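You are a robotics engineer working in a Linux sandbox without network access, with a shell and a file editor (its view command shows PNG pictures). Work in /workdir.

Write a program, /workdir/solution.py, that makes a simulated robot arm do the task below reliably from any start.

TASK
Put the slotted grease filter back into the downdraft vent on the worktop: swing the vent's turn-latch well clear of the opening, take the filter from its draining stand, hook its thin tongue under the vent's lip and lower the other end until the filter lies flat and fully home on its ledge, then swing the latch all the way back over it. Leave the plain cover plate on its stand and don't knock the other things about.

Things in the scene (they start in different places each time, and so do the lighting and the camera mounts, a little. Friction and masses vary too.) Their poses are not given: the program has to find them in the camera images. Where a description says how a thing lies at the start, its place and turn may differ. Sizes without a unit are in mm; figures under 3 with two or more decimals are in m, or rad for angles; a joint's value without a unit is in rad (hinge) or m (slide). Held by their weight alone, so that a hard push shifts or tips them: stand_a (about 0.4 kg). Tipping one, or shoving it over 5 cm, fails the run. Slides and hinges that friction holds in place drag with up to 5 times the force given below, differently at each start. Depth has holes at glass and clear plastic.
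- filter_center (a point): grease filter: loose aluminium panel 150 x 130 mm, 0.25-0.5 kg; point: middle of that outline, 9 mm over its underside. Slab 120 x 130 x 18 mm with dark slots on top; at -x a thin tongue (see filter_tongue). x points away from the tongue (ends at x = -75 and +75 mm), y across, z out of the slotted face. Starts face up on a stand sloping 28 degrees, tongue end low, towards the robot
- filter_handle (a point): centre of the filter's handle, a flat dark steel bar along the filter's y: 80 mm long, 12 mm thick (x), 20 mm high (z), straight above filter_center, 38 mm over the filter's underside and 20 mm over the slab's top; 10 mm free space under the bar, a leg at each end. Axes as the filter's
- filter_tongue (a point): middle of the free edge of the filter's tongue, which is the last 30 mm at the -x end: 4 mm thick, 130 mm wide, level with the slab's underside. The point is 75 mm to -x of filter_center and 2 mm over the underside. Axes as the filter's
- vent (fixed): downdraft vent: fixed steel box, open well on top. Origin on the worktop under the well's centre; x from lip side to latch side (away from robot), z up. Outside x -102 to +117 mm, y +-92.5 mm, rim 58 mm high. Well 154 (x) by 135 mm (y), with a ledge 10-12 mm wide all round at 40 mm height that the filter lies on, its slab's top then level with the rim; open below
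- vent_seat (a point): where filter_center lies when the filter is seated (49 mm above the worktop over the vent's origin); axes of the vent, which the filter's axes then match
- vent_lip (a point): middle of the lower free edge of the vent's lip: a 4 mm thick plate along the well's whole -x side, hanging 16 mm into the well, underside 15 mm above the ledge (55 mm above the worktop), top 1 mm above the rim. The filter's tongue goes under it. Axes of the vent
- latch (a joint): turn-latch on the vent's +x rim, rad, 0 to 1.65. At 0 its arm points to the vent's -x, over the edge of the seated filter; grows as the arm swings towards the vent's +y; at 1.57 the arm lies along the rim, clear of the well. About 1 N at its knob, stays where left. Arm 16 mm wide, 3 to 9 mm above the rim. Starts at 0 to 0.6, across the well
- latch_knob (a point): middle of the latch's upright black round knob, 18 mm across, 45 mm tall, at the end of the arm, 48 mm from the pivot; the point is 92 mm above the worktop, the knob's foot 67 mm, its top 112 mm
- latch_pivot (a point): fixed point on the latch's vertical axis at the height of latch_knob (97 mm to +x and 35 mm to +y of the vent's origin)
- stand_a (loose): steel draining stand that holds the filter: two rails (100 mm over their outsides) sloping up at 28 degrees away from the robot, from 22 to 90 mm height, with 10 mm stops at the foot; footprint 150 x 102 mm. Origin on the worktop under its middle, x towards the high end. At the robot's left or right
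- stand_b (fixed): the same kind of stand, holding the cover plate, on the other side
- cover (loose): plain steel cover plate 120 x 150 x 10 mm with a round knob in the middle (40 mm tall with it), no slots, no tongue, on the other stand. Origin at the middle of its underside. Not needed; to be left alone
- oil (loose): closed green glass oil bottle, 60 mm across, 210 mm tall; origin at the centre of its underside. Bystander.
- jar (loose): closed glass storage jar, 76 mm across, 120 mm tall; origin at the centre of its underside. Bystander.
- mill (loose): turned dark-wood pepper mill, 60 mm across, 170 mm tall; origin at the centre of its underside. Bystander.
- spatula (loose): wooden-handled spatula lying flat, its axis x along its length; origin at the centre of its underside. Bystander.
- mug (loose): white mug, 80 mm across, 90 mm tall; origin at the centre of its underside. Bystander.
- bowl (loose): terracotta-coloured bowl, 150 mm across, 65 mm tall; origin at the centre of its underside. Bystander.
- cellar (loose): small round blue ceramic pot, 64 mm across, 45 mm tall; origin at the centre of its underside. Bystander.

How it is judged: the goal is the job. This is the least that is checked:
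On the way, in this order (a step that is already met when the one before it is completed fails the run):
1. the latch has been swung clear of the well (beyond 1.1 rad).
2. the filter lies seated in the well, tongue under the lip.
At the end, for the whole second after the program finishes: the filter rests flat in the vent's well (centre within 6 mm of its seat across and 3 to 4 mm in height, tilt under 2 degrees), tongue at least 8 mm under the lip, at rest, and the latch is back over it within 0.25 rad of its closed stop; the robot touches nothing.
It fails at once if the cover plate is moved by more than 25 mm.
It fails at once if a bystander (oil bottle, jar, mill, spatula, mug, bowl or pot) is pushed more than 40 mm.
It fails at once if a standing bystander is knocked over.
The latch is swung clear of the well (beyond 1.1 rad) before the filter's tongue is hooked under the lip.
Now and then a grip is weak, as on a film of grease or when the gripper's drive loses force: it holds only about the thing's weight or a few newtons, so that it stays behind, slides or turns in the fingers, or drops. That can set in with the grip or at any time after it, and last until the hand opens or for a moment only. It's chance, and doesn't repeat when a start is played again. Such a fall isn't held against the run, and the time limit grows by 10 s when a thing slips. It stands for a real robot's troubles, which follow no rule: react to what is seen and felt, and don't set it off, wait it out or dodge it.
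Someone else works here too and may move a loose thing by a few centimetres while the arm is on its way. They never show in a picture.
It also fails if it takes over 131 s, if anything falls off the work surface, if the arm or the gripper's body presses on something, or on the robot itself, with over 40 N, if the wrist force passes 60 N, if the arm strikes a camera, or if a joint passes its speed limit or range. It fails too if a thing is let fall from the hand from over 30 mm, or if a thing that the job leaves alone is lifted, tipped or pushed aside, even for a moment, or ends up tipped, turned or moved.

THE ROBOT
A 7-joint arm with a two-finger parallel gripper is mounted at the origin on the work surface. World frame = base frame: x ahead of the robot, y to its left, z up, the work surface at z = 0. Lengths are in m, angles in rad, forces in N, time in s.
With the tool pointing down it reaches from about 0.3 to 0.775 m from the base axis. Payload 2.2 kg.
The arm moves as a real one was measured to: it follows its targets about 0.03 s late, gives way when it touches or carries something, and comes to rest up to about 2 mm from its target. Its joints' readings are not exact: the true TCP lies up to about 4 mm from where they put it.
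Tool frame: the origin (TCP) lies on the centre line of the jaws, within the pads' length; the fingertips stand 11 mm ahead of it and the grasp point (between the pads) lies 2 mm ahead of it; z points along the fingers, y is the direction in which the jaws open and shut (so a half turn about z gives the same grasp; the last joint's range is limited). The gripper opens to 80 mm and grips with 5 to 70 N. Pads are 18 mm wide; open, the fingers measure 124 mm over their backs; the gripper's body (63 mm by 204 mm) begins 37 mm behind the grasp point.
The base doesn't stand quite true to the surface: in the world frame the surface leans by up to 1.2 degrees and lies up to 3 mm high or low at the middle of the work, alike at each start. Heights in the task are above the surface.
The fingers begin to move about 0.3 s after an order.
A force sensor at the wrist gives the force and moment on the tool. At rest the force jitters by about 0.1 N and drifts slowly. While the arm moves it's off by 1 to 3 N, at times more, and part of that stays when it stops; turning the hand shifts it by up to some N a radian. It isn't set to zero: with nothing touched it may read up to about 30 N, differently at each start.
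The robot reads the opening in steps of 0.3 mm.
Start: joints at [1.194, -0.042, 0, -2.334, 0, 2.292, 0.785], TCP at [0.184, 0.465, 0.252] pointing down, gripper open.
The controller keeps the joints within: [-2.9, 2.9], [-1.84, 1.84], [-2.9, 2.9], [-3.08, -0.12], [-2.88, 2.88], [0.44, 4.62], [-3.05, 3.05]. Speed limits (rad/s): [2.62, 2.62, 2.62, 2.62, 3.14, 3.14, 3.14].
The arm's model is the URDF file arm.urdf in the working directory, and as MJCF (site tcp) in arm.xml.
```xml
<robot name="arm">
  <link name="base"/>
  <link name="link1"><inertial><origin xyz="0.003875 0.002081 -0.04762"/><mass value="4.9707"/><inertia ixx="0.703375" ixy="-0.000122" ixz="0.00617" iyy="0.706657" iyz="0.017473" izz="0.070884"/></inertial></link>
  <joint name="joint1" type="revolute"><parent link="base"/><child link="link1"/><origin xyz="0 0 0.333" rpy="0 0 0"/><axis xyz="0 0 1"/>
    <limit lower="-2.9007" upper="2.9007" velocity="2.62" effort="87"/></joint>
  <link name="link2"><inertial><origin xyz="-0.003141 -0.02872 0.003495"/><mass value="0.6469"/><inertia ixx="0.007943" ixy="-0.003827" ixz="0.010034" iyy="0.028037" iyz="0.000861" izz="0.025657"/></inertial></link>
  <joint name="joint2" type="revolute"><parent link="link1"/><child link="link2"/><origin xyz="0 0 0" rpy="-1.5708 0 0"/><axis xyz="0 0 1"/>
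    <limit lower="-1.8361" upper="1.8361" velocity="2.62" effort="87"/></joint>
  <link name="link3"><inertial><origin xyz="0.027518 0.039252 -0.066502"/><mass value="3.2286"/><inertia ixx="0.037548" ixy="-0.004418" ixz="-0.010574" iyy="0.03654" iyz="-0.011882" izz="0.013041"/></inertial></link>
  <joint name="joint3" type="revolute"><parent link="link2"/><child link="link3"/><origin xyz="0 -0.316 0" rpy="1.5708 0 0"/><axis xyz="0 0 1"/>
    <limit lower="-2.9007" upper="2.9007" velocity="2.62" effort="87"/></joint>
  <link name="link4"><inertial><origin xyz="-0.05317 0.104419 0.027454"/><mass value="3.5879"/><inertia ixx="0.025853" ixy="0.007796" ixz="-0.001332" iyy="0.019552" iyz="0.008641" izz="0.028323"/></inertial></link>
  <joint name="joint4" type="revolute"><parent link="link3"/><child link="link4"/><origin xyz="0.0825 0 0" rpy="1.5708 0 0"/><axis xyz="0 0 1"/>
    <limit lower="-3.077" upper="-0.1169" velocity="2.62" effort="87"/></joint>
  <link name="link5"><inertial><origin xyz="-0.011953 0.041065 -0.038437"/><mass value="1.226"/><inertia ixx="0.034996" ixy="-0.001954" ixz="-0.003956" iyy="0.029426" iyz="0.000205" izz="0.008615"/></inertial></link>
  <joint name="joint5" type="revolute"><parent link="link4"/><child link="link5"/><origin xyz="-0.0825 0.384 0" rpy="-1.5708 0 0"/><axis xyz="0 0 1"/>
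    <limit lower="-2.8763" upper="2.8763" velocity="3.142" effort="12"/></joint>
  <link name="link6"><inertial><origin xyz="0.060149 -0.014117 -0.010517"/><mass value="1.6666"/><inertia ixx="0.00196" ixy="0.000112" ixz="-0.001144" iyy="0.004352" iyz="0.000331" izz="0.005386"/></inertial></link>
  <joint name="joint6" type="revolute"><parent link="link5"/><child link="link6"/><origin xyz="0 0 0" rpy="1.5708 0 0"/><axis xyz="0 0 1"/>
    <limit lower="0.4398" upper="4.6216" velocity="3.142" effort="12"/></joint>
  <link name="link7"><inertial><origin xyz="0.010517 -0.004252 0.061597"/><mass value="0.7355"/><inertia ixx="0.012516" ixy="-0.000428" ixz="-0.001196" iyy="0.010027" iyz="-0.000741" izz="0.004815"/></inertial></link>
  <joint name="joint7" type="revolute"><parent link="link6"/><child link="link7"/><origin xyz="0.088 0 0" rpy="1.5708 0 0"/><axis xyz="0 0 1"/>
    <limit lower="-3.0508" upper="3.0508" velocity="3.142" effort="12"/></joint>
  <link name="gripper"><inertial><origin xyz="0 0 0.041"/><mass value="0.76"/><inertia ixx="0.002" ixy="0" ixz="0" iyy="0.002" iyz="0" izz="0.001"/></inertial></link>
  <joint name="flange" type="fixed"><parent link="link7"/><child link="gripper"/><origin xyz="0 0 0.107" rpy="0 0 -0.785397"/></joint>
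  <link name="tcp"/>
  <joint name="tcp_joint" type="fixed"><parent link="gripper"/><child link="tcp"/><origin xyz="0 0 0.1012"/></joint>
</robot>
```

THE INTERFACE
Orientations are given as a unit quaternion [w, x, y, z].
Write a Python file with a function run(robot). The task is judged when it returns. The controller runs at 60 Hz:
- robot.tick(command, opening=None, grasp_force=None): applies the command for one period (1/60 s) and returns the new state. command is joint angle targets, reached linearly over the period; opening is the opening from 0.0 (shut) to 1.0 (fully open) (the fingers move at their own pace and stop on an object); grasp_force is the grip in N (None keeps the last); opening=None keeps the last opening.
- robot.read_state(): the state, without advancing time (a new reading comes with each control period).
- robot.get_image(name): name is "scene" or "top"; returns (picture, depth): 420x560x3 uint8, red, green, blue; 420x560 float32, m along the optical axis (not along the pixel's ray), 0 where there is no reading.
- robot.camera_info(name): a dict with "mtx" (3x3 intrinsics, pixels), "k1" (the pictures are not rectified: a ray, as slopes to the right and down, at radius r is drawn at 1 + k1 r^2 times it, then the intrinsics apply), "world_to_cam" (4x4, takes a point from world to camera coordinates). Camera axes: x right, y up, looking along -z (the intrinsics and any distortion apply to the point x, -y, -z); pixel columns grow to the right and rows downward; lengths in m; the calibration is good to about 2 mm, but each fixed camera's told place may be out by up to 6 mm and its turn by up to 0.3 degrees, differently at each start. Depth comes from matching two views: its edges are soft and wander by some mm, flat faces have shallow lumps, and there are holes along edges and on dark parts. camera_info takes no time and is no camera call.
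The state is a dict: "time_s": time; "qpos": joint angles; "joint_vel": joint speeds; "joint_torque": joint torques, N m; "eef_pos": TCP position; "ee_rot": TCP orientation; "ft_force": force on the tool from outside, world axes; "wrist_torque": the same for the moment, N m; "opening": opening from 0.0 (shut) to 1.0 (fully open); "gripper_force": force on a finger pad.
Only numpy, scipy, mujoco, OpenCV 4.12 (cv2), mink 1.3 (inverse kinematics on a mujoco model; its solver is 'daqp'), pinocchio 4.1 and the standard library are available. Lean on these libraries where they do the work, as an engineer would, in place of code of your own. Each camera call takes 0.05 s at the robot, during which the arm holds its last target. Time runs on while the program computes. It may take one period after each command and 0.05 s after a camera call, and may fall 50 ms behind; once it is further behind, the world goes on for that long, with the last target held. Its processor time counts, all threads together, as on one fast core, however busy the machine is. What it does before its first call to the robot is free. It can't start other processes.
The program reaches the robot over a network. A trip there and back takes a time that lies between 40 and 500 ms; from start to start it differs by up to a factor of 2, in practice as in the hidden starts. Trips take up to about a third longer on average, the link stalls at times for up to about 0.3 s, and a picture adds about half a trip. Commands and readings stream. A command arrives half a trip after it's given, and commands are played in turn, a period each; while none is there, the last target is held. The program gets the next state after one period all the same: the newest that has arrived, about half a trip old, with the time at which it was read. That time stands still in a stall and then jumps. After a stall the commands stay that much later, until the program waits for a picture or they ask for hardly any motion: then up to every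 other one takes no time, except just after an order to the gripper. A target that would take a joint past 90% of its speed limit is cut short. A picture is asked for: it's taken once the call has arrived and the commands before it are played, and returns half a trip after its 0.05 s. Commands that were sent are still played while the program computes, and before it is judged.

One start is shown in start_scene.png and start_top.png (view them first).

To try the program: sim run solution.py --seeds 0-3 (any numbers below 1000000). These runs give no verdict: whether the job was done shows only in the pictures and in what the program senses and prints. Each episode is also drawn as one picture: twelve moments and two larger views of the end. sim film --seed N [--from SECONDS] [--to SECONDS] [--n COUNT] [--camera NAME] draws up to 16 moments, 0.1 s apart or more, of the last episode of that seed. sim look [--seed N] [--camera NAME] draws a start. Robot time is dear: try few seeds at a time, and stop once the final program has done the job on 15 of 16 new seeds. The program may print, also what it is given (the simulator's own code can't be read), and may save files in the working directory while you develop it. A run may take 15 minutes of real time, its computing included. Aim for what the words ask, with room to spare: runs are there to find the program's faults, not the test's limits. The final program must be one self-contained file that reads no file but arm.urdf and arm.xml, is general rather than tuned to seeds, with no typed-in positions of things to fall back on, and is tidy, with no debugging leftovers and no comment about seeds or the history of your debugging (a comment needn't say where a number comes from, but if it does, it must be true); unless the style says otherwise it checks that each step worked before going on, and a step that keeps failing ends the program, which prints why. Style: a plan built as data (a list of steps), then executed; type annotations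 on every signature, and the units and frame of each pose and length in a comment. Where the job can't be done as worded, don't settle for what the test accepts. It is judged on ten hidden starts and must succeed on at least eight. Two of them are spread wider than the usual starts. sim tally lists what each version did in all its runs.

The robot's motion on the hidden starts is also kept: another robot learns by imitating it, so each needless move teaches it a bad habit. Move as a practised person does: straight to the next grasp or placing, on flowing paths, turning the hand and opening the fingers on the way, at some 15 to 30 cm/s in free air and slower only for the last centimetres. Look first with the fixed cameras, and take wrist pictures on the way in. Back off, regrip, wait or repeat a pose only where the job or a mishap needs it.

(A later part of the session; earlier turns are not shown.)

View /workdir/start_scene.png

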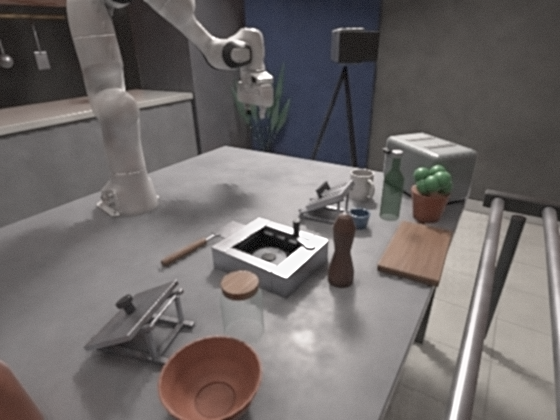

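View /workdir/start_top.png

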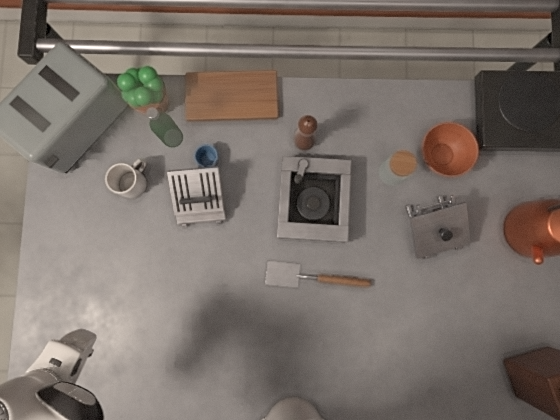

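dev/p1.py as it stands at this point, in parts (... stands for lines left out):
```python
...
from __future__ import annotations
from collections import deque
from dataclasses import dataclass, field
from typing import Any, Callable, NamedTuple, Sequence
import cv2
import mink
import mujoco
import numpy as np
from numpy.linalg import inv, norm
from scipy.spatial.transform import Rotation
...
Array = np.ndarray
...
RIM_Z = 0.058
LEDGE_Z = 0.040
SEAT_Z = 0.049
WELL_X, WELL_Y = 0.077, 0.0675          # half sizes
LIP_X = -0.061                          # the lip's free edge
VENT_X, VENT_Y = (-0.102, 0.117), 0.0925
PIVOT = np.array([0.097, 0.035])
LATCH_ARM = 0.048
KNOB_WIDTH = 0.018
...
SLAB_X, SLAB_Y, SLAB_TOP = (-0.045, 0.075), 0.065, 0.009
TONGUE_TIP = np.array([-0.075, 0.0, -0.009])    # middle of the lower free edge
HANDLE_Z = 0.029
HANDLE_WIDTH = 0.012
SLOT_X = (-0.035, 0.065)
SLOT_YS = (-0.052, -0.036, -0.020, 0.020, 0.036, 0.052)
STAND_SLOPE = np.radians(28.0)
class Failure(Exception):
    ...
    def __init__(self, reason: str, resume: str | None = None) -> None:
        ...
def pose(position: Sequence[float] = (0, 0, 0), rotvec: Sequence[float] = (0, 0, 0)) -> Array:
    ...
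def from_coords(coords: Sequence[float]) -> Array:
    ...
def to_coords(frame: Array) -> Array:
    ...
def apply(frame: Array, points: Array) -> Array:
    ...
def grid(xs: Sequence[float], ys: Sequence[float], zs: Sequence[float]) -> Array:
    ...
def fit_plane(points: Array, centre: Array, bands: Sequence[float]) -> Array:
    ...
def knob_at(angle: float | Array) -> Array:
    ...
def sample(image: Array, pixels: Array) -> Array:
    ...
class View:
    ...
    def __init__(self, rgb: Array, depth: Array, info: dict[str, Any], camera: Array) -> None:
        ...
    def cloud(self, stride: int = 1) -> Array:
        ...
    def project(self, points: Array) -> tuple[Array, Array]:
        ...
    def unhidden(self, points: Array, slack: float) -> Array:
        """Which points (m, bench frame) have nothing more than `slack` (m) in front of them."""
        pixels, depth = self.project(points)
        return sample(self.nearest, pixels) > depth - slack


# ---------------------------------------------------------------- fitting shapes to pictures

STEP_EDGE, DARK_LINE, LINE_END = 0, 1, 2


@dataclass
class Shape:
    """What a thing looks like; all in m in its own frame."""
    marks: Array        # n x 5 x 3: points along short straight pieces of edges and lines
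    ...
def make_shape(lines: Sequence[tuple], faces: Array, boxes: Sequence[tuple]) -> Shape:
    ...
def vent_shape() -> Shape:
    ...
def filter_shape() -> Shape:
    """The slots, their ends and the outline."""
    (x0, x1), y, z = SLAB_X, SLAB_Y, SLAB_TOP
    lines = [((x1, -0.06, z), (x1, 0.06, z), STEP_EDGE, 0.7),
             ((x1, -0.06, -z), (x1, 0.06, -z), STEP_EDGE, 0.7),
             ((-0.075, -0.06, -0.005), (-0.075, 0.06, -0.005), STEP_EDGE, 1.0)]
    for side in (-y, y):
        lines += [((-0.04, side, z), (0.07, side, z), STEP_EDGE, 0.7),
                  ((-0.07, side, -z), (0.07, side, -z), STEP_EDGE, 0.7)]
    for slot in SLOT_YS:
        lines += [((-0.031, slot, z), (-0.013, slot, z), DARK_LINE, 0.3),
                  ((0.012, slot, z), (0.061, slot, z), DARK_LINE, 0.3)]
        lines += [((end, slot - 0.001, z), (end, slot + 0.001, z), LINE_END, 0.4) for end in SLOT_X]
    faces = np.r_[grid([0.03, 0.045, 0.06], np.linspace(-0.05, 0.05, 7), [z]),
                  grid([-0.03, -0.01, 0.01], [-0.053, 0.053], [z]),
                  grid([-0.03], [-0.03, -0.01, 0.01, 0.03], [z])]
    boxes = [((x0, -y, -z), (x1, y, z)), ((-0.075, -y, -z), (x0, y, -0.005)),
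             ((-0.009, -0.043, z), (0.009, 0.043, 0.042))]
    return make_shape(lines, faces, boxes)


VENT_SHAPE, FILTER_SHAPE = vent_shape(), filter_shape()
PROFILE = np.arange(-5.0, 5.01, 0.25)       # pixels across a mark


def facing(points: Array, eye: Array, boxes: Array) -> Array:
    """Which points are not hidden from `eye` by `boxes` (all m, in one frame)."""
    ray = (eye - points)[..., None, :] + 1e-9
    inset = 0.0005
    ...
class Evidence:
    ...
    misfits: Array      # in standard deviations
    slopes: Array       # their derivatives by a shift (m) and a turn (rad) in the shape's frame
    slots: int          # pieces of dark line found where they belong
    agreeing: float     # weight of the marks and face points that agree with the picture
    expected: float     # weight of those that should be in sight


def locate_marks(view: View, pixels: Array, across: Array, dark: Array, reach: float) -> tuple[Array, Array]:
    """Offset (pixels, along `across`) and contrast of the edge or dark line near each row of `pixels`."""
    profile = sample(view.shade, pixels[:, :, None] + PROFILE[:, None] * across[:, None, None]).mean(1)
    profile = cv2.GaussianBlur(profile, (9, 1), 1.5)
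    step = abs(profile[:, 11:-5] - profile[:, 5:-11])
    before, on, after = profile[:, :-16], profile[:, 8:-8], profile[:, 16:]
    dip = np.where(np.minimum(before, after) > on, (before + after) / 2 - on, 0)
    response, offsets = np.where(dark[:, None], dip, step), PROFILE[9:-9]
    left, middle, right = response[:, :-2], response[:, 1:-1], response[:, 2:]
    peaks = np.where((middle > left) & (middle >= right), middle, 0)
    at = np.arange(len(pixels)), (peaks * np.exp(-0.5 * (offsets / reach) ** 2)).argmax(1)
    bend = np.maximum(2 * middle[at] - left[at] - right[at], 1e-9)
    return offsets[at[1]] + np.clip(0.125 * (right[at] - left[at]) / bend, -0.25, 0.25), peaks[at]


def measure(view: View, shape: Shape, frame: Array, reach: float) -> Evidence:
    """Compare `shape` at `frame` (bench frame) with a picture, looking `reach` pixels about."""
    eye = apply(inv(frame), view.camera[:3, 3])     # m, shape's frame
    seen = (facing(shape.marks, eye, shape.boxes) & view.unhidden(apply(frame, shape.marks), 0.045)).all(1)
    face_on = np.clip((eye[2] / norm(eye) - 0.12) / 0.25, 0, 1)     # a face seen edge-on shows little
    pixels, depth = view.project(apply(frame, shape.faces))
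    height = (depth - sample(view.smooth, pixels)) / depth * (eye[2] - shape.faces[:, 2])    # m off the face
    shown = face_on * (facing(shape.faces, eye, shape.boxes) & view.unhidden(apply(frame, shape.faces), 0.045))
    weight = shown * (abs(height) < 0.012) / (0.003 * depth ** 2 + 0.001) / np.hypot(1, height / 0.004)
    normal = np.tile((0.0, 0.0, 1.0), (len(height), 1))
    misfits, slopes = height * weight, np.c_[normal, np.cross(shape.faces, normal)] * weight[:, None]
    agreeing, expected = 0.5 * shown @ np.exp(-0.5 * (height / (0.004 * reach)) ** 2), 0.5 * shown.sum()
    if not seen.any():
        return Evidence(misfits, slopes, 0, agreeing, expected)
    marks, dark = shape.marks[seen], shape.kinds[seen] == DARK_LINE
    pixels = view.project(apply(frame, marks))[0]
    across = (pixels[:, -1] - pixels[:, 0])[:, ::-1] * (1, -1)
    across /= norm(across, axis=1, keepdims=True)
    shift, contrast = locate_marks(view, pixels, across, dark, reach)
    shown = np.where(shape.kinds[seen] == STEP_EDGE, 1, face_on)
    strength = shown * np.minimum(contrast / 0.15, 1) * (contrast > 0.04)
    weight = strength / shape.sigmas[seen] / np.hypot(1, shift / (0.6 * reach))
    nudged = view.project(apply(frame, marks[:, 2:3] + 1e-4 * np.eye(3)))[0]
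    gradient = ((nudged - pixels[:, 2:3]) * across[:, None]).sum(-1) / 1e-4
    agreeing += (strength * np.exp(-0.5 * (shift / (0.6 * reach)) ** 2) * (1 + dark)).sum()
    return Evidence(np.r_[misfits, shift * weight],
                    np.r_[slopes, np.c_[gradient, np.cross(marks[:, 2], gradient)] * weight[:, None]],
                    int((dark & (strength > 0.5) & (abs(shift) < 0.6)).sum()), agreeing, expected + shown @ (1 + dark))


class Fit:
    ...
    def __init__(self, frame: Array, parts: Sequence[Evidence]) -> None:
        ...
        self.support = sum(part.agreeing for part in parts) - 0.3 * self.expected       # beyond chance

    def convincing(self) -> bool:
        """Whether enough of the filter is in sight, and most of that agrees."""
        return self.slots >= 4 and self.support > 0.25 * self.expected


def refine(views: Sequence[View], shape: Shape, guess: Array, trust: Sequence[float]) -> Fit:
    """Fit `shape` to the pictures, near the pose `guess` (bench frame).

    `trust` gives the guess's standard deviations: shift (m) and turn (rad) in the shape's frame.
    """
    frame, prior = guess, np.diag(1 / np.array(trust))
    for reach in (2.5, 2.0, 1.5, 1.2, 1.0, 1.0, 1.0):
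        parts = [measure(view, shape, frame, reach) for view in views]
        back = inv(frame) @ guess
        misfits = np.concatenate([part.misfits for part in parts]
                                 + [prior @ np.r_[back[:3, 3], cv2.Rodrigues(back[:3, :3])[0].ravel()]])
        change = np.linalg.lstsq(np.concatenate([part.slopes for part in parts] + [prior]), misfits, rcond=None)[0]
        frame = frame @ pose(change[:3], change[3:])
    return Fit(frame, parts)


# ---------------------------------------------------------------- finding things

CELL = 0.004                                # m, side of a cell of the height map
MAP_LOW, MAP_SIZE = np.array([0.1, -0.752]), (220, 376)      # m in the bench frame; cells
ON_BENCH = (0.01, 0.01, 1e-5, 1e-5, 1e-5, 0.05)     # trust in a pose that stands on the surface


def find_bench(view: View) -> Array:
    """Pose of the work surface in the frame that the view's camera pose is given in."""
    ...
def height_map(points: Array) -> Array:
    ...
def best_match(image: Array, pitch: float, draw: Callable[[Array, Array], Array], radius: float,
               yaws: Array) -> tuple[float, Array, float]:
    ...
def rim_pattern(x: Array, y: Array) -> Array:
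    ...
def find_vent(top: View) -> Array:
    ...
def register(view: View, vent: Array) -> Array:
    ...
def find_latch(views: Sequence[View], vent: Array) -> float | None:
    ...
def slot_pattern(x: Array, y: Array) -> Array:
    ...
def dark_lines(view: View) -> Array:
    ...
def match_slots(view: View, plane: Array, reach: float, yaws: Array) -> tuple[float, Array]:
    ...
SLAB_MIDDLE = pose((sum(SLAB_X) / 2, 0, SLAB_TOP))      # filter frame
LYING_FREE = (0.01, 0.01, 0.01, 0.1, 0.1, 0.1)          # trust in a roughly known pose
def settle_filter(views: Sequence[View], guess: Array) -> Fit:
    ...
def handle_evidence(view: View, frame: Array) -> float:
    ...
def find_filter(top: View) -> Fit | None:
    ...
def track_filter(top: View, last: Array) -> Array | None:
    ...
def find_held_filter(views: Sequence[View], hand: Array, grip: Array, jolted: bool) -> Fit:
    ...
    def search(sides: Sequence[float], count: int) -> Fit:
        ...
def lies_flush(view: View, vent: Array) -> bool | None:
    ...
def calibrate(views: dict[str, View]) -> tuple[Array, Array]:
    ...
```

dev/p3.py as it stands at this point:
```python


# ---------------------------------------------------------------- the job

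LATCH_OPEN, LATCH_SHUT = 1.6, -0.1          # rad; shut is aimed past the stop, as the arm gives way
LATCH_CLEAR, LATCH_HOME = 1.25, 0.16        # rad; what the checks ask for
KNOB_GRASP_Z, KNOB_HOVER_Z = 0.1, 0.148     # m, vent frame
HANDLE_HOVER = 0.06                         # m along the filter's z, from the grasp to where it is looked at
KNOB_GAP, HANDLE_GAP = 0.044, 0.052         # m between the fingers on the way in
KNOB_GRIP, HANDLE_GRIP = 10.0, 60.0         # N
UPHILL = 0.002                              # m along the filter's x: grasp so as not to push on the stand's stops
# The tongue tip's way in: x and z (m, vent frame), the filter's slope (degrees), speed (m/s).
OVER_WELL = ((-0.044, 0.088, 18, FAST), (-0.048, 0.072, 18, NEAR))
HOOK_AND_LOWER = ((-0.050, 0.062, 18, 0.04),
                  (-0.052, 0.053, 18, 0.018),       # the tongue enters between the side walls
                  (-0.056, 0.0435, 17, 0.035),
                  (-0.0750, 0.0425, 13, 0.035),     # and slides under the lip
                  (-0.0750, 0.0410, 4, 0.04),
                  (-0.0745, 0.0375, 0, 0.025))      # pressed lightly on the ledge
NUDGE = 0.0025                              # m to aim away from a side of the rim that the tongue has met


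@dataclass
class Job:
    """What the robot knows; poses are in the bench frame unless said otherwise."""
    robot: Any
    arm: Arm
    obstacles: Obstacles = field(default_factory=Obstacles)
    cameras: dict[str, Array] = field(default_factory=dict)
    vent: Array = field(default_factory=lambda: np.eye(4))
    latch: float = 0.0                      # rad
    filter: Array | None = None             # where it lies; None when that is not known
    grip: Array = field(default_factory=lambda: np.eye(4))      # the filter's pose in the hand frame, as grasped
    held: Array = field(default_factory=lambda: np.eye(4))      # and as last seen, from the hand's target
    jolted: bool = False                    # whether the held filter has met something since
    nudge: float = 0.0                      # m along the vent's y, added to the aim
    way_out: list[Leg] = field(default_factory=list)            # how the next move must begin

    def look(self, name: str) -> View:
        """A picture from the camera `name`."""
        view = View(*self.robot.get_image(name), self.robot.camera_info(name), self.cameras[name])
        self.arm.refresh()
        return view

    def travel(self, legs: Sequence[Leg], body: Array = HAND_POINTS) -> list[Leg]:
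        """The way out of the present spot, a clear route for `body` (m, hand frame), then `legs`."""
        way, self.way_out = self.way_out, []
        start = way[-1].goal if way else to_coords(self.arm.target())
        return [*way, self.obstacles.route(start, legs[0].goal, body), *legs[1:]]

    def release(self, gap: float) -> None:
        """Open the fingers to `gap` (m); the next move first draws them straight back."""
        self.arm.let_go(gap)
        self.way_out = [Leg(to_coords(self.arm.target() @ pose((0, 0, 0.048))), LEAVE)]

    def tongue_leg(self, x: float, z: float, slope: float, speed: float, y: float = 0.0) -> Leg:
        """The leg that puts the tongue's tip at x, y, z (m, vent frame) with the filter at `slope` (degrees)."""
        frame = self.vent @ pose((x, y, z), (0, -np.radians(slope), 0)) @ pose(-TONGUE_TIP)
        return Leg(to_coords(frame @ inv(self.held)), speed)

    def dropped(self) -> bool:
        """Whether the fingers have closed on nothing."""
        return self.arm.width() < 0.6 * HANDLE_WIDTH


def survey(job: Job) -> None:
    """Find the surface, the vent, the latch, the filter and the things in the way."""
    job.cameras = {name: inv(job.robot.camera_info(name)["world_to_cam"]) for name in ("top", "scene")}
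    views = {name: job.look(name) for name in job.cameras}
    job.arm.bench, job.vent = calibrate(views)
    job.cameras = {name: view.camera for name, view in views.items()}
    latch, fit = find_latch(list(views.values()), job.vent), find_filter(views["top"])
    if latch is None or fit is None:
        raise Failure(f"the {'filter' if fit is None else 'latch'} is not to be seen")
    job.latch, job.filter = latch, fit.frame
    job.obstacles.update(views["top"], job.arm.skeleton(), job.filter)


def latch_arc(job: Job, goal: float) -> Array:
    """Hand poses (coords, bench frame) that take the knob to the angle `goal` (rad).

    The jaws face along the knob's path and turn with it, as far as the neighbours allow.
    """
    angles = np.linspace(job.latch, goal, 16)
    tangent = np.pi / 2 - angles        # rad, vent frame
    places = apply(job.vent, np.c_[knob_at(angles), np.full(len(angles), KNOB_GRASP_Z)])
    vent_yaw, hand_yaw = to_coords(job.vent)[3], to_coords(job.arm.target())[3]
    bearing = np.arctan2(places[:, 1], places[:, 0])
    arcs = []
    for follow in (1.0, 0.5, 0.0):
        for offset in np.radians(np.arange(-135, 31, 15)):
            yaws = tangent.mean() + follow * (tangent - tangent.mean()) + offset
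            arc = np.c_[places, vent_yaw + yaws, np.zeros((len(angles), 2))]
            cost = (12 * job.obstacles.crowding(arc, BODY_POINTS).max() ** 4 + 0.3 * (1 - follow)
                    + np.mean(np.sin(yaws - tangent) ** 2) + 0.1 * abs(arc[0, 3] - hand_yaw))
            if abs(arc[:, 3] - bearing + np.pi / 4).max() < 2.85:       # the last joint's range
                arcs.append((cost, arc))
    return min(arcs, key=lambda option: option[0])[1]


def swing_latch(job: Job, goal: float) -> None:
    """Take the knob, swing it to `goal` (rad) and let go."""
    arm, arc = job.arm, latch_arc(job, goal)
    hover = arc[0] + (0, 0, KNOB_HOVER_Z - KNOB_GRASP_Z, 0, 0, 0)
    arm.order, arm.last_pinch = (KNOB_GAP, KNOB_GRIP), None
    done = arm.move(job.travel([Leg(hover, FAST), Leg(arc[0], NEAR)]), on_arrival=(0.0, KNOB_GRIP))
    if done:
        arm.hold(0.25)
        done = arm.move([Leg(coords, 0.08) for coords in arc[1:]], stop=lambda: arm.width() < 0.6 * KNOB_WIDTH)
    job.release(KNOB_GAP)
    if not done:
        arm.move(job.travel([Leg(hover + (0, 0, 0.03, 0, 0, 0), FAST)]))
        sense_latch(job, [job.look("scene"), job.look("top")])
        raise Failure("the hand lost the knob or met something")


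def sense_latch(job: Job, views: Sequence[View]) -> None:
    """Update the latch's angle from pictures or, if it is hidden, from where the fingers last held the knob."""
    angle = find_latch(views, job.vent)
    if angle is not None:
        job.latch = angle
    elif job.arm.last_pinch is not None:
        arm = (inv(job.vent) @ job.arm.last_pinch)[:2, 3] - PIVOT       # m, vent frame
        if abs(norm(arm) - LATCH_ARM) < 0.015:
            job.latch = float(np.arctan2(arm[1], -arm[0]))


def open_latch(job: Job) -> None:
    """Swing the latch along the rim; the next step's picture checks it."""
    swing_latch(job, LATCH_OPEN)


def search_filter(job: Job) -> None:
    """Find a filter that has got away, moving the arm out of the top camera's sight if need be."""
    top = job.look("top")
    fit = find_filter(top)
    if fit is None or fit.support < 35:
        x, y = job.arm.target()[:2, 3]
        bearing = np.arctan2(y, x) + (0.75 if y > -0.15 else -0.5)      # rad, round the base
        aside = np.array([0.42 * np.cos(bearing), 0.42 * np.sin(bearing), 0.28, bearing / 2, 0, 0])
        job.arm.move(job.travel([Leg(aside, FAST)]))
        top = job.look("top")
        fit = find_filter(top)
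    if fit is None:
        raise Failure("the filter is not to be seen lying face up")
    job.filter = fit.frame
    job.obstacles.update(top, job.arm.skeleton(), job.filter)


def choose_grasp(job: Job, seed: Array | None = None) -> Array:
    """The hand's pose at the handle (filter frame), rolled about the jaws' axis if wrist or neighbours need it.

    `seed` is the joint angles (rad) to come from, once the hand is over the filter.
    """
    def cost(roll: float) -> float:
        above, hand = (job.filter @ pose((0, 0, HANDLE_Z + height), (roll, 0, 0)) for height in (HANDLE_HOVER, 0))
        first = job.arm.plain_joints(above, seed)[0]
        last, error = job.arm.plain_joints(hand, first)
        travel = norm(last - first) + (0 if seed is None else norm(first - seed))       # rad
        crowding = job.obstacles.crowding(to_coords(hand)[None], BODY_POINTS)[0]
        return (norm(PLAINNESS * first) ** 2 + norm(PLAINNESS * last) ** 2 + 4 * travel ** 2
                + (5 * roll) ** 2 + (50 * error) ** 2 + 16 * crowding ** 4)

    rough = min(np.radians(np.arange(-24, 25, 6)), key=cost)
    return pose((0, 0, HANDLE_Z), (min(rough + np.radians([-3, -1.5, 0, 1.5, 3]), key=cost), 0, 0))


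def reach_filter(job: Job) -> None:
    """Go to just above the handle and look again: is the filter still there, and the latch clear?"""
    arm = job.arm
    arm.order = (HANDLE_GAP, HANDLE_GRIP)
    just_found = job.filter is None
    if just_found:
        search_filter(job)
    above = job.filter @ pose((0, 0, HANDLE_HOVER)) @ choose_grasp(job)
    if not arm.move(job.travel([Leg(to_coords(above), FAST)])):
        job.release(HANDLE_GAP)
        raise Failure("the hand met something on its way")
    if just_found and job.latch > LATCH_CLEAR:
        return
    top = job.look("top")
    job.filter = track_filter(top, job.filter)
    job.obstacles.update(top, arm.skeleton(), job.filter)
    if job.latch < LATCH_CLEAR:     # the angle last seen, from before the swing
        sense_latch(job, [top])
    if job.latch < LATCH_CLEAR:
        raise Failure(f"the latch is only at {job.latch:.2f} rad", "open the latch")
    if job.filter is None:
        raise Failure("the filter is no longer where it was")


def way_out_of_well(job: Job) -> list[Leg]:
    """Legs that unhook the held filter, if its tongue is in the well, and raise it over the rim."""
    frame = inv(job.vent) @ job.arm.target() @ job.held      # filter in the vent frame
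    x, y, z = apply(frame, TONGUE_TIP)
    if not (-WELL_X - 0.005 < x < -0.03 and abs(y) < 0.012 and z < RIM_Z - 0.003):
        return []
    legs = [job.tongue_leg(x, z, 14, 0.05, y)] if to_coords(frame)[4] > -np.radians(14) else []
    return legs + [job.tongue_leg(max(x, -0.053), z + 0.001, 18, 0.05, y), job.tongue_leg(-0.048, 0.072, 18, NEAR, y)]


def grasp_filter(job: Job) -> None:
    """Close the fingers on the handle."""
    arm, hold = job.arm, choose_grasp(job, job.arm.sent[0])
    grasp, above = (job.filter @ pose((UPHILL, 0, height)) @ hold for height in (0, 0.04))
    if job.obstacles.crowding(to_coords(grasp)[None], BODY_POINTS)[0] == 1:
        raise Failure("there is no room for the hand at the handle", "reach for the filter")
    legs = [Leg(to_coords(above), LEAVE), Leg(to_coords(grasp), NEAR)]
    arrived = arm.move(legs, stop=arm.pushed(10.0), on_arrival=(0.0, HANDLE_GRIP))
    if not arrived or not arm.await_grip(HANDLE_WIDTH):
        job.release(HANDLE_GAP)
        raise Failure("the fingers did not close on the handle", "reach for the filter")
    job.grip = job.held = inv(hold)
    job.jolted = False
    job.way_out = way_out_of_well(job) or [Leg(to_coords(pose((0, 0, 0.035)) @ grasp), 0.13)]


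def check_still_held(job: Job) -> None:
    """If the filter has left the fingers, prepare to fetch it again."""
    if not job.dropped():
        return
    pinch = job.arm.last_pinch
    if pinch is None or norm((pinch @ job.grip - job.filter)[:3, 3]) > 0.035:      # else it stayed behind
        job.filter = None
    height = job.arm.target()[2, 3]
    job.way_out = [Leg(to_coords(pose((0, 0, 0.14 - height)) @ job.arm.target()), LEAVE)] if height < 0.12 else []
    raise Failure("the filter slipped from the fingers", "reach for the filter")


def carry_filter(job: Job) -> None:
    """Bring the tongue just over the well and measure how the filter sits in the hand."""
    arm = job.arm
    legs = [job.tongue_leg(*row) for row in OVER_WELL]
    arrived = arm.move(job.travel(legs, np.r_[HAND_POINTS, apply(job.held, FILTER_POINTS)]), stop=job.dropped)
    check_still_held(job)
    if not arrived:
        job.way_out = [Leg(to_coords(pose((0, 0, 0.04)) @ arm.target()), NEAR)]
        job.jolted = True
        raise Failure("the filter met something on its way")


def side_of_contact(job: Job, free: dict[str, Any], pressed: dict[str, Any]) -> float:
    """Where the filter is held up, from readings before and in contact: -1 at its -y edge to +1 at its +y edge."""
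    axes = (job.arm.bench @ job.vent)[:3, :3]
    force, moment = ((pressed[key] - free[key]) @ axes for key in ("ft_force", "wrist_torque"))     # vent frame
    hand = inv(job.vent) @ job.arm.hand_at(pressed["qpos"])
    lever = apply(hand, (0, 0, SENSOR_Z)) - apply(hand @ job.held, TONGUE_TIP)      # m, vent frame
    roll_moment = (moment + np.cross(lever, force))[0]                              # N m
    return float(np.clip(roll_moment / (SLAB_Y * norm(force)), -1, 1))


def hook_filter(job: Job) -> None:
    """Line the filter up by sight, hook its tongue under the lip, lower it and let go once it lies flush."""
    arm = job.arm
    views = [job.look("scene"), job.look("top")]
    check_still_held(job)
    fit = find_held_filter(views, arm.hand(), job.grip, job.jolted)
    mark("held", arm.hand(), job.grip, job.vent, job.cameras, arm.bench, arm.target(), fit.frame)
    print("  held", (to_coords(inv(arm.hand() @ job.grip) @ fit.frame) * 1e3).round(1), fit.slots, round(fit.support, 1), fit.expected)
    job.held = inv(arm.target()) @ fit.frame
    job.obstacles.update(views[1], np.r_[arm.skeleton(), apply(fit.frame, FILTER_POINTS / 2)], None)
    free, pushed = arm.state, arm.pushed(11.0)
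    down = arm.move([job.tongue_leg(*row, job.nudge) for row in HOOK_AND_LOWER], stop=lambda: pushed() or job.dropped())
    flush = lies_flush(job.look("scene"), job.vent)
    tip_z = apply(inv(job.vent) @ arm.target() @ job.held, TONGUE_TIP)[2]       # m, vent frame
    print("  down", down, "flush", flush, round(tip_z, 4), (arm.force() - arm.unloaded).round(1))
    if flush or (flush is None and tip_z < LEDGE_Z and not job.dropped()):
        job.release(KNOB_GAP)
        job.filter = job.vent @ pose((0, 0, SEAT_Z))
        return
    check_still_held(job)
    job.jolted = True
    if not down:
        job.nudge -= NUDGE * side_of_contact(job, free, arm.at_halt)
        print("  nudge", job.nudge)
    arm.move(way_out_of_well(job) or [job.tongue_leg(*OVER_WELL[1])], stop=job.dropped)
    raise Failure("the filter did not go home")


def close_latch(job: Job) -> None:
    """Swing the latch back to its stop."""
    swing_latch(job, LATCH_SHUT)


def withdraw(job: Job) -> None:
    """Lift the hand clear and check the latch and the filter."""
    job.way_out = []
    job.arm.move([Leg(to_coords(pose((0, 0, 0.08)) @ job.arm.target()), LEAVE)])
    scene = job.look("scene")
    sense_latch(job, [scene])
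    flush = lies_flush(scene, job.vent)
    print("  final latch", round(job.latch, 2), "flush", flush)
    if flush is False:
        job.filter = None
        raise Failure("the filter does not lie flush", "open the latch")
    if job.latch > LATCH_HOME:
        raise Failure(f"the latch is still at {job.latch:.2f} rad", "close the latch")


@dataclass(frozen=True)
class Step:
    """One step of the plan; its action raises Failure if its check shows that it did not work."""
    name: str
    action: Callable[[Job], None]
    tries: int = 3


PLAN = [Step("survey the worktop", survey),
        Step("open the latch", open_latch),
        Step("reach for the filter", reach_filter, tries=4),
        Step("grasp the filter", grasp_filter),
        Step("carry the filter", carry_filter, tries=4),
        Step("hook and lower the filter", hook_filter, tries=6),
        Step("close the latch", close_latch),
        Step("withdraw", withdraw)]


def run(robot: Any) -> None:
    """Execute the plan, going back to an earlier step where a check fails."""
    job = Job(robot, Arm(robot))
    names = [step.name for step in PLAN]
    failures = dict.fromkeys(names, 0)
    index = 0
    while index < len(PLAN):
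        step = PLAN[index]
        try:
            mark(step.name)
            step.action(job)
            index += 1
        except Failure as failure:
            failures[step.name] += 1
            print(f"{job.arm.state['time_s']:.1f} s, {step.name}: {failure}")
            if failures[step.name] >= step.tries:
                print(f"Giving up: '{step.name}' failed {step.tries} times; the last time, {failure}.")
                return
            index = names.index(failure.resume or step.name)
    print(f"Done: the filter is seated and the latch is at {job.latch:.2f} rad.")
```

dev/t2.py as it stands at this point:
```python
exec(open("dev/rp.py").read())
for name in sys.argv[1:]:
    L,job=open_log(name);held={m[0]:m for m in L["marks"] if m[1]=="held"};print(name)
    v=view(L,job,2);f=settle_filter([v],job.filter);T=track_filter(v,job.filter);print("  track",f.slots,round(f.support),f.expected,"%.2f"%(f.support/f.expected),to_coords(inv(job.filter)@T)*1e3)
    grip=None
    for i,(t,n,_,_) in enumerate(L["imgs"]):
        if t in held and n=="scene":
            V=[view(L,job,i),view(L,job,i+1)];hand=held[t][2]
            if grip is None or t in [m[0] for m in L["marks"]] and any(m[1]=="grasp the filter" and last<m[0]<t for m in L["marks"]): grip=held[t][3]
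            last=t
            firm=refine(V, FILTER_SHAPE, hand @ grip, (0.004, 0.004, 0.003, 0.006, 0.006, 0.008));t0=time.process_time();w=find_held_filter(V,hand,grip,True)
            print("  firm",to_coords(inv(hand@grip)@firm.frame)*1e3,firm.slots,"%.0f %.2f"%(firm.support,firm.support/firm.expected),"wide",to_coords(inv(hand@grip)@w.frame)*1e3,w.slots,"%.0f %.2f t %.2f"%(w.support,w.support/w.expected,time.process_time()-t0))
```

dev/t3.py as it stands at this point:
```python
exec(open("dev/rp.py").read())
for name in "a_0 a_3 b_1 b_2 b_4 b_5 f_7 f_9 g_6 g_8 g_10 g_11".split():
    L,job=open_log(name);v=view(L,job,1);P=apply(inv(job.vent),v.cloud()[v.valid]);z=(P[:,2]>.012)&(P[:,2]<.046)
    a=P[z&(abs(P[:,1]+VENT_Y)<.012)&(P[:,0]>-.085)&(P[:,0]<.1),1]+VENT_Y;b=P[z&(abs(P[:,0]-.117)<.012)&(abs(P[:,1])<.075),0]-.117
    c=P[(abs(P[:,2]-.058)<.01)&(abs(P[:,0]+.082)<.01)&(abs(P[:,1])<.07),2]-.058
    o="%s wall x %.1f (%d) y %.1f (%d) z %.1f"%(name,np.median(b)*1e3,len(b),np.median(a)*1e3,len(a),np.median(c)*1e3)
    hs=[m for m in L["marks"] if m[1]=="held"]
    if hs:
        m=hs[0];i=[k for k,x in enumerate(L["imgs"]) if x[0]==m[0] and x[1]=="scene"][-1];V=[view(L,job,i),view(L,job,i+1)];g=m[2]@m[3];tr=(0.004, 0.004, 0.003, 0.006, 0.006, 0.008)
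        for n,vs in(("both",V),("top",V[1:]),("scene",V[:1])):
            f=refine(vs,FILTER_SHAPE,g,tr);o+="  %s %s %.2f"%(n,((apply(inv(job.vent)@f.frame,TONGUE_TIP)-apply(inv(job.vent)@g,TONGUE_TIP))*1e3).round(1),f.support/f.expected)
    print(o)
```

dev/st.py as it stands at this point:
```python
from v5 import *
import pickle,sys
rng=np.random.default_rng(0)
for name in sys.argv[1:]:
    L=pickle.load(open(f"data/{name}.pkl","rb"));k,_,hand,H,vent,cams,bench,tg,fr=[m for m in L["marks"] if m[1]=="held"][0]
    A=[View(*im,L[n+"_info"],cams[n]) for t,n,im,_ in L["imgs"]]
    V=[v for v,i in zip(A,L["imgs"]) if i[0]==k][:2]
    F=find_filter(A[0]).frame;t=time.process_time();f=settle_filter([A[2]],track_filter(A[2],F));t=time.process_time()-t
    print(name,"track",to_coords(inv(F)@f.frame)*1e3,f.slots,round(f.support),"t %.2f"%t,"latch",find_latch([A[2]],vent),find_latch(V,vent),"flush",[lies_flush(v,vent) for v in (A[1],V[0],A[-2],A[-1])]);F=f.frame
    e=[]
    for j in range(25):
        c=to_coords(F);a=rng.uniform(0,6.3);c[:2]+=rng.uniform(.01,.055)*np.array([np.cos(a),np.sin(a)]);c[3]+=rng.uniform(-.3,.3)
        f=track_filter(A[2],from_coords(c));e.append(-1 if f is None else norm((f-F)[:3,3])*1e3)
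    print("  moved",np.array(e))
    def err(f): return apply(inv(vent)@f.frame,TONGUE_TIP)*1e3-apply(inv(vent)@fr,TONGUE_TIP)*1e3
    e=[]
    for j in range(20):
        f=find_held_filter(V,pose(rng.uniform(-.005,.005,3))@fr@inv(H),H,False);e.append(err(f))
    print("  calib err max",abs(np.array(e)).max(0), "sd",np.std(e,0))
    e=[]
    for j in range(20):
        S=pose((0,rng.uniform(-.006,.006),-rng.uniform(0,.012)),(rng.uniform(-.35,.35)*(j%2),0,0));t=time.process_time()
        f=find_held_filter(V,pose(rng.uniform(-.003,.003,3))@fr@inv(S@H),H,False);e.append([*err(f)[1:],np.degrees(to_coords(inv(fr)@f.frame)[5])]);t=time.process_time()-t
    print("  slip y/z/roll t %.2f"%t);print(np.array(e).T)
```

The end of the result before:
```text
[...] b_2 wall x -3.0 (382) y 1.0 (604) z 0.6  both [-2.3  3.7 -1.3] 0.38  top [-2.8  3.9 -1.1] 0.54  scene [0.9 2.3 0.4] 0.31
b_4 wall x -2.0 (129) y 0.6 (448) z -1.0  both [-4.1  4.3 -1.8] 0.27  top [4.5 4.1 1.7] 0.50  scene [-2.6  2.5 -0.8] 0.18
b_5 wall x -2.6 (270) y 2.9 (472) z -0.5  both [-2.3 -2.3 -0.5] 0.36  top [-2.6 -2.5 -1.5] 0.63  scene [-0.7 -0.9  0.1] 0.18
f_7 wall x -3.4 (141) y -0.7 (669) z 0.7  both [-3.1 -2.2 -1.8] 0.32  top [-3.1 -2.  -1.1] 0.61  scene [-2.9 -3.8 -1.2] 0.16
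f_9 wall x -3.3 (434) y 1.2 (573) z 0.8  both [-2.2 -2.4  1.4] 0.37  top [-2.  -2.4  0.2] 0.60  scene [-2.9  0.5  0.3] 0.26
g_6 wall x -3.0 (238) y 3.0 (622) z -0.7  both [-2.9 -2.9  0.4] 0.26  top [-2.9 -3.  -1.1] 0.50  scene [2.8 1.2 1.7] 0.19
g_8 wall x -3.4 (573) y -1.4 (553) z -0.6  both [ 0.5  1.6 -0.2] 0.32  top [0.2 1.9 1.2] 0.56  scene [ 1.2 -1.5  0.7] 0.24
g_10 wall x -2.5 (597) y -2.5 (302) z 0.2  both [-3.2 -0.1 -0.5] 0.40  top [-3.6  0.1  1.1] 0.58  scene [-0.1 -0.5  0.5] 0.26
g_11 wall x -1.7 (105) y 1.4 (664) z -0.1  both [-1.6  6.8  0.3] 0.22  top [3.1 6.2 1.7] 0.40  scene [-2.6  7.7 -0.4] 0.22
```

```bash
cd /workdir; python - <<'E'
def rep(a,b):
    global s
    assert s.count(a)==1,a
    s=s.replace(a,b)
s=open("dev/p1.py").read()
rep("STEP_EDGE, DARK_LINE, LINE_END = 0, 1, 2","STEP_EDGE, DARK_LINE, LINE_END = 0, 1, 2    # seen from above, a line's end has the dark on its left")
rep("[((end, slot - 0.001, z), (end, slot + 0.001, z), LINE_END, 0.4) for end in SLOT_X]","[((end, slot - half, z), (end, slot + half, z), LINE_END, 0.3)\n                  for end, half in zip(SLOT_X, (-0.001, 0.001))]")
rep("np.arange(-5.0, 5.01, 0.25) ","np.arange(-6.0, 6.01, 0.25) ")
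rep("dark: Array, reach","kinds: Array, reach")
rep("step = abs(profile[:, 11:-5] - profile[:, 5:-11])","fall = profile[:, 5:-11] - profile[:, 11:-5]")
rep("np.where(dark[:, None], dip, step)","np.choose(kinds[:, None], [abs(fall), dip, fall.clip(0)])")
rep("across, dark, reach)","across, shape.kinds[seen], reach)")
a=s.index("def refine(");b=s.index("# ---------------------------------------------------------------- finding")
s=s[:a]+'''def refine(views: Sequence[View], shape: Shape, guess: Array, trust: Sequence[float]) -> Fit:
    """Fit `shape` to one or two pictures, near the pose `guess` (bench frame).

    `trust` gives the guess's standard deviations: shift (m) and turn (rad) in the shape's frame.
    The first picture rules; the second may show the shape a little shifted, by SECOND_VIEW_SLACK.
    """
    frame, offset = guess, np.zeros(3)      # offset: m, shape's frame
    prior = np.diag(1 / np.array([*trust, *SECOND_VIEW_SLACK]))
    for reach in (3.0, 2.5, 2.0, 1.5, 1.2, 1.0, 1.0):
        parts = [measure(view, shape, frame @ pose(second * offset), reach) for second, view in enumerate(views)]
        back = inv(frame) @ guess
        misfits = [part.misfits for part in parts]
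        misfits.append(prior @ np.r_[back[:3, 3], cv2.Rodrigues(back[:3, :3])[0].ravel(), -offset])
        slopes = [np.c_[part.slopes, second * part.slopes[:, :3]] for second, part in enumerate(parts)]
        change = np.linalg.lstsq(np.concatenate([*slopes, prior]), np.concatenate(misfits), rcond=None)[0]
        frame, offset = frame @ pose(change[:3], change[3:6]), offset + change[6:]
    return Fit(frame, parts)


'''+s[b:]
rep("PROFILE = np.arange","SECOND_VIEW_SLACK = (0.003, 0.003, 0.001)   # m, shape's frame: how well the two cameras agree\nPROFILE = np.arange")
open("dev/p1.py","w").write(s)
s=open("dev/p3.py").read()
rep('''    views = [job.look("scene"), job.look("top")]
''','''    scene, top = job.look("scene"), job.look("top")
''')
rep("find_held_filter(views,","find_held_filter([top, scene],")
rep("update(views[1],","update(top,")
rep("KNOB_GRIP, HANDLE_GRIP = 10.0, 60.0 ","KNOB_GRIP, HANDLE_GRIP = 6.0, 60.0  ")
rep("1.25, 0.16","1.25, 0.18")
open("dev/p3.py","w").write(s)
E
sed -i 's/V=\[view(L,job,i),view(L,job,i+1)\]/V=[view(L,job,i+1),view(L,job,i)]/' dev/t2.py dev/t3.py; sed -i 's/("top",V\[1:\]),("scene",V\[:1\])/("top",V[:1]),("scene",V[1:])/' dev/t3.py; sed -i 's/if i\[0\]==k\]\[:2\]/if i[0]==k][-2:][::-1]/' dev/st.py
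export OMP_NUM_THREADS=1; python dev/t3.py | cut -d' ' -f1,11-;python dev/t2.py b_1 b_2 b_4 b_5 f_7 f_8 f_9 g_11; python dev/st.py b_4 b_5 f_7 g_11 | grep -v track; python dev/v5.py | cut -c1-100 | awk 'NR%2'
```

```text
a_0
a_3
b_1  both [-4.8 -2.9  1.4] 0.26  top [-4.8 -3.   1.4] 0.51  scene [-1.2 -2.2  2.2] 0.08
b_2  both [-2.6  3.8 -1.4] 0.40  top [-2.8  3.9 -1.3] 0.54  scene [0.7 2.3 0.3] 0.31
b_4  both [-5.9  4.8 -2.2] 0.31  top [-6.   4.6 -1.9] 0.58  scene [-2.8  2.4 -0.8] 0.18
b_5  both [-2.8 -2.4 -0.7] 0.36  top [-2.5 -2.5 -1.8] 0.63  scene [-0.9 -1.1  0.4] 0.18
f_7  both [-3.3 -2.  -1. ] 0.32  top [-3.2 -1.9 -1.2] 0.61  scene [-3.6 -4.  -1.1] 0.16
f_9  both [-2.3 -2.4  0.8] 0.36  top [-2.  -2.4  0.1] 0.60  scene [-3.3  0.3  0.4] 0.26
g_6  both [-2.8 -2.9 -0.3] 0.29  top [-2.8 -2.9 -1.3] 0.50  scene [0.8 0.4 1.2] 0.18
g_8  both [0.1 1.8 0.7] 0.34  top [0.1 2.  1.1] 0.56  scene [ 0.8 -1.7  0.8] 0.24
g_10  both [-3.4  0.1  0. ] 0.40  top [-3.6  0.2  1. ] 0.58  scene [-1.3 -1.1  0.5] 0.27
g_11  both [-7.7  6.1 -1.3] 0.26  top [-7.7  5.9 -0.6] 0.50  scene [-3.1  7.2  0.1] 0.21
b_1
  track 8 24 64.5 0.37 [-0.24  0.28  0.24 -4.8   2.44 -0.66]
  firm [-4.13 -2.83  2.6   0.83  2.81 -2.34] 5 27 0.26 wide [ -4.1   -2.94   3.11   1.48   4.18 -12.84] 5 28 0.27 t 0.56
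b_2
  track 8 34 67.5 0.51 [ 0.23 -0.27  0.51  1.68  2.23 -1.22]
  firm [-2.85  3.75 -0.46  0.23 -0.69  7.96] 10 40 0.40 wide [-2.85  3.98 -0.39 -2.09  0.09 23.14] 11 42 0.41 t 0.56
b_4
  track 9 39 70.0 0.56 [-0.32  0.09 -0.45  2.81  0.19 -1.97]
  firm [-6.25  4.19 -0.41 -7.92  2.01  0.65] 7 33 0.31 wide [-6.27  4.34 -0.14 -8.55  4.74  5.83] 7 38 0.33 t 0.57
b_5
  track 7 27 61.5 0.44 [-0.1   0.28  0.61 -4.4   2.77  2.61]
  firm [-2.86 -2.65 -0.21 -4.12  5.96 -4.8 ] 12 38 0.36 wide [-2.86 -2.65 -0.21 -4.12  5.96 -4.8 ] 12 38 0.36 t 0.54
f_7
  track 9 26 63.5 0.42 [-0.06  0.43  0.84 -3.36  2.66 -0.02]
  firm [-3.46 -2.18 -0.28 -2.72  4.47  1.74] 3 28 0.32 wide [-3.46 -2.18 -0.28 -2.72  4.47  1.74] 3 28 0.32 t 0.54
f_8
  track 7 33 62.5 0.53 [ 0.09 -0.33  0.46  3.22  1.6  -2.86]
  firm [ 0.39  1.54  0.53 -4.31  2.28  4.31] 6 29 0.34 wide [ 0.39  2.04  1.02 -7.23  5.28 23.21] 7 34 0.36 t 0.53
  firm [-0.04  1.93 -0.19  3.7   1.97  1.14] 3 3 0.04 wide [  0.04 -13.26   0.58  -3.16  17.28 160.25] 17 45 0.39 t 0.53
  firm [ 0.98 -0.48 -0.06  1.89  0.92  3.53] 4 13 0.20 wide [  0.63 -15.65  -0.52   4.92   6.57 104.47] 7 32 0.37 t 0.52
  firm [ 0.31  1.09  1.77 -0.74  1.1   1.36] 4 15 0.16 wide [ -0.21 -15.09  -0.02  -4.51   9.02  99.42] 16 43 0.41 t 0.52
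  firm [ 0.37  1.12  2.57 -0.85 -0.75  4.69] 6 13 0.14 wide [  0.44 -15.13   0.68  -4.12  10.47  98.58] 16 46 0.43 t 0.52
f_9
  track 7 25 58.0 0.43 [-0.86  0.16 -0.32 -6.84  5.12 -2.74]
  firm [-1.9  -2.31  1.09  0.56  4.67 -0.36] 9 35 0.36 wide [-1.9  -2.31  1.09  0.56  4.67 -0.36] 9 35 0.36 t 0.52
  firm [-1.87 -1.06  1.53 -5.75  3.76 15.74] 10 28 0.29 wide [ -2.1   -0.61   1.81 -10.75  15.85  52.45] 13 42 0.39 t 0.53
  firm [-2.62  0.9  -1.07 -7.18 -0.32  7.01] 5 23 0.25 wide [ -2.56   1.64   1.91 -10.53  21.29 137.46] 14 48 0.43 t 0.53
g_11
  track 12 36 76.5 0.46 [ 0.01  0.08  0.21 -4.26  3.76 -5.37]
  firm [-7.64  6.27  0.84  2.43  3.54  5.63] 9 26 0.26 wide [-7.84  6.74  1.14 -2.12  9.5  18.54] 9 28 0.27 t 0.52
  moved [0. 0. 0. 0. 0. 0. 0. 0. 0. 0. 0. 0. 0. 0. 0. 0. 0. 0. 0. 0. 0. 0. 0. 0. 0.]
  calib err max [1.8 0.7 0.8] sd [0.1 0.  0.4]
  slip y/z/roll t 0.54
[[ 0.7  0.7  0.6  0.7  0.7  0.7  0.5  0.7  0.7  0.1  0.5  0.7  0.7  2.   0.8  0.7  0.6  0.7  0.6  0.7]
 [ 0.4  0.3  0.5  0.4  0.3  0.4  0.6  0.6  0.3  0.6 -0.1  0.5  0.6  1.2  0.6  0.3  0.8  0.3  1.1  0.5]
 [ 0.3  0.3  0.1  0.2  0.2  0.3  0.   0.3  0.2 -0.7  0.   0.3  0.1  3.3  0.4  0.2  0.1  0.2  0.1  0.3]]
  moved [0. 0. 0. 0. 0. 0. 0. 0. 0. 0. 0. 0. 0. 0. 0. 0. 0. 0. 0. 0. 0. 0. 0. 0. 0.]
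  calib err max [1.1 0.1 0.6] sd [0.1 0.  0.3]
  slip y/z/roll t 0.58
[[-0.   1.1 -0.  -0.2 -0.  -0.2 -0.  -0.1 -0.2  0.2 -0.2 -0.2 -0.  -0.1 -0.  -0.5 -0.  -0.2 -0.4 -0.2]
 [ 0.8  2.1  0.   0.2  1.1 -0.2  1.   0.2  0.2  1.1  0.2 -0.3  0.5  0.3  0.7  0.4  0.4  0.2 -0.2  0.1]
 [-0.1  2.5 -0.2 -0.5 -0.1 -0.5 -0.1 -0.3 -0.4  0.3 -0.4 -0.4 -0.2 -0.1 -0.1 -1.  -0.2 -0.4 -0.7 -0.4]]
  moved [0. 0. 0. 0. 0. 0. 0. 0. 0. 0. 0. 0. 0. 0. 0. 0. 0. 0. 0. 0. 0. 0. 0. 0. 0.]
  calib err max [0.9 0.3 2. ] sd [0.1 0.  0.3]
  slip y/z/roll t 0.55
[[0.3 0.3 0.3 1.8 0.2 0.3 0.3 0.3 0.1 0.3 0.3 0.3 0.3 0.3 0.3 0.2 0.3 0.3 0.1 0.3]
 [1.9 1.7 1.9 3.8 2.4 1.8 1.9 1.9 2.7 1.9 2.  2.  1.9 2.1 2.  1.9 2.  2.  1.7 2. ]
 [0.2 0.4 0.1 4.9 0.1 0.3 0.2 0.3 0.1 0.3 0.3 0.5 0.5 0.4 0.3 0.3 0.5 0.4 0.1 0.3]]
  moved [0.  0.  0.  0.1 0.  0.  0.  0.  0.  0.  0.  0.  0.  0.  0.  0.  0.  0.  0.  0.  0.  0.  0.  0.  0. ]
  calib err max [6.4 0.5 2.1] sd [4.  0.2 1.2]
  slip y/z/roll t 0.56
[[-0.1  0.5 -0.2  0.2  0.1 -1.   0.3  0.4  0.1  0.4 -0.1  0.4  0.3  0.4  0.5 -1.6  0.   0.4  0.3  0.4]
 [-0.5 -0.9 -1.2 -0.9 -0.8 -0.5 -0.7 -1.  -1.4 -1.1 -0.6 -0.8 -1.  -1.  -0.9 -0.4 -0.4 -1.3 -1.1 -1. ]
 [ 0.2  0.8  0.2  0.8  0.2 -1.2  0.2  0.8  0.2  0.8  0.2  0.9  0.8  0.8  0.8 -1.6  0.2  0.7  0.3  0.8]]
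0 [569.3  95.9  -0.5] corr [ 4.5 -5.7  1.3] F [ 449.8 -365.8   63.4   -7.6  -28.3    0.1] 13 sc [ 2.
1 [554.1 -97.  -19.2] corr [ 1.9 -1.7  0.1] F [616.5 251.1  64.1 -40.1 -28.4  -0.2] 13 sc [ 2.6 -1. 
2 [509.5 105.9 -20.1] corr [ 0.5  1.5 -1.5] F [ 447.7 -416.    63.8    3.5  -28.2    0.1] 13 sc [ 3.
3 [596.1  12.1   7.9] corr [ 0.8 -1.   3.5] F [515.5 442.   63.2  -3.3 -28.2  -0.1] 13 sc [ 3.9  1.6
4 [503.2 -88.3  -6.5] corr [-2.1 -1.1 -1.1] F [591.9 296.9  64.7 -28.  -28.3  -0.2] 13 sc [ 2.5  1.5
5 [619.4  51.3   2.2] corr [ 1.6 -2.4  0.5] F [ 560.5 -295.1   63.8   -1.4  -28.3    0.1] 13 sc [-2.
6 [584.7 -17.5 -13.6] corr [ 5.4 -0.4 -1.6] F [531.9 205.8  64.6 -19.5 -28.3  -0.1] 14 sc [ 1.2  3.2
7 [536.3 134.6   1.5] corr [ 0.5 -3.   0.3] F [ 573.9 -239.9   63.8  -11.1  -28.2    0.1] 14 sc [ 6.
8 [608.8  40.5 -11.4] corr [1.6 1.5 2.1] F [ 607.  -339.    63.7   16.9  -28.2    0.1] 13 sc [ 2.   
9 [612.   -0.2  -9.2] corr [-2.9 -3.1  3.1] F [ 469.3 -238.1   63.9   10.2  -28.3    0.1] 13 sc [-2.
10 [511.4 -79.9 -11.1] corr [ 4.3 -0.3  1.7] F [574.8 304.   63.  -20.5 -28.3  -0.1] 13 sc [ 4.3  5.
11 [560.8 -53.9  19.4] corr [ 3.1 -4.5 -0.1] F [438.8 211.9  63.7  -1.5 -28.3  -0.1] 14 sc [-0.8 -1.
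```

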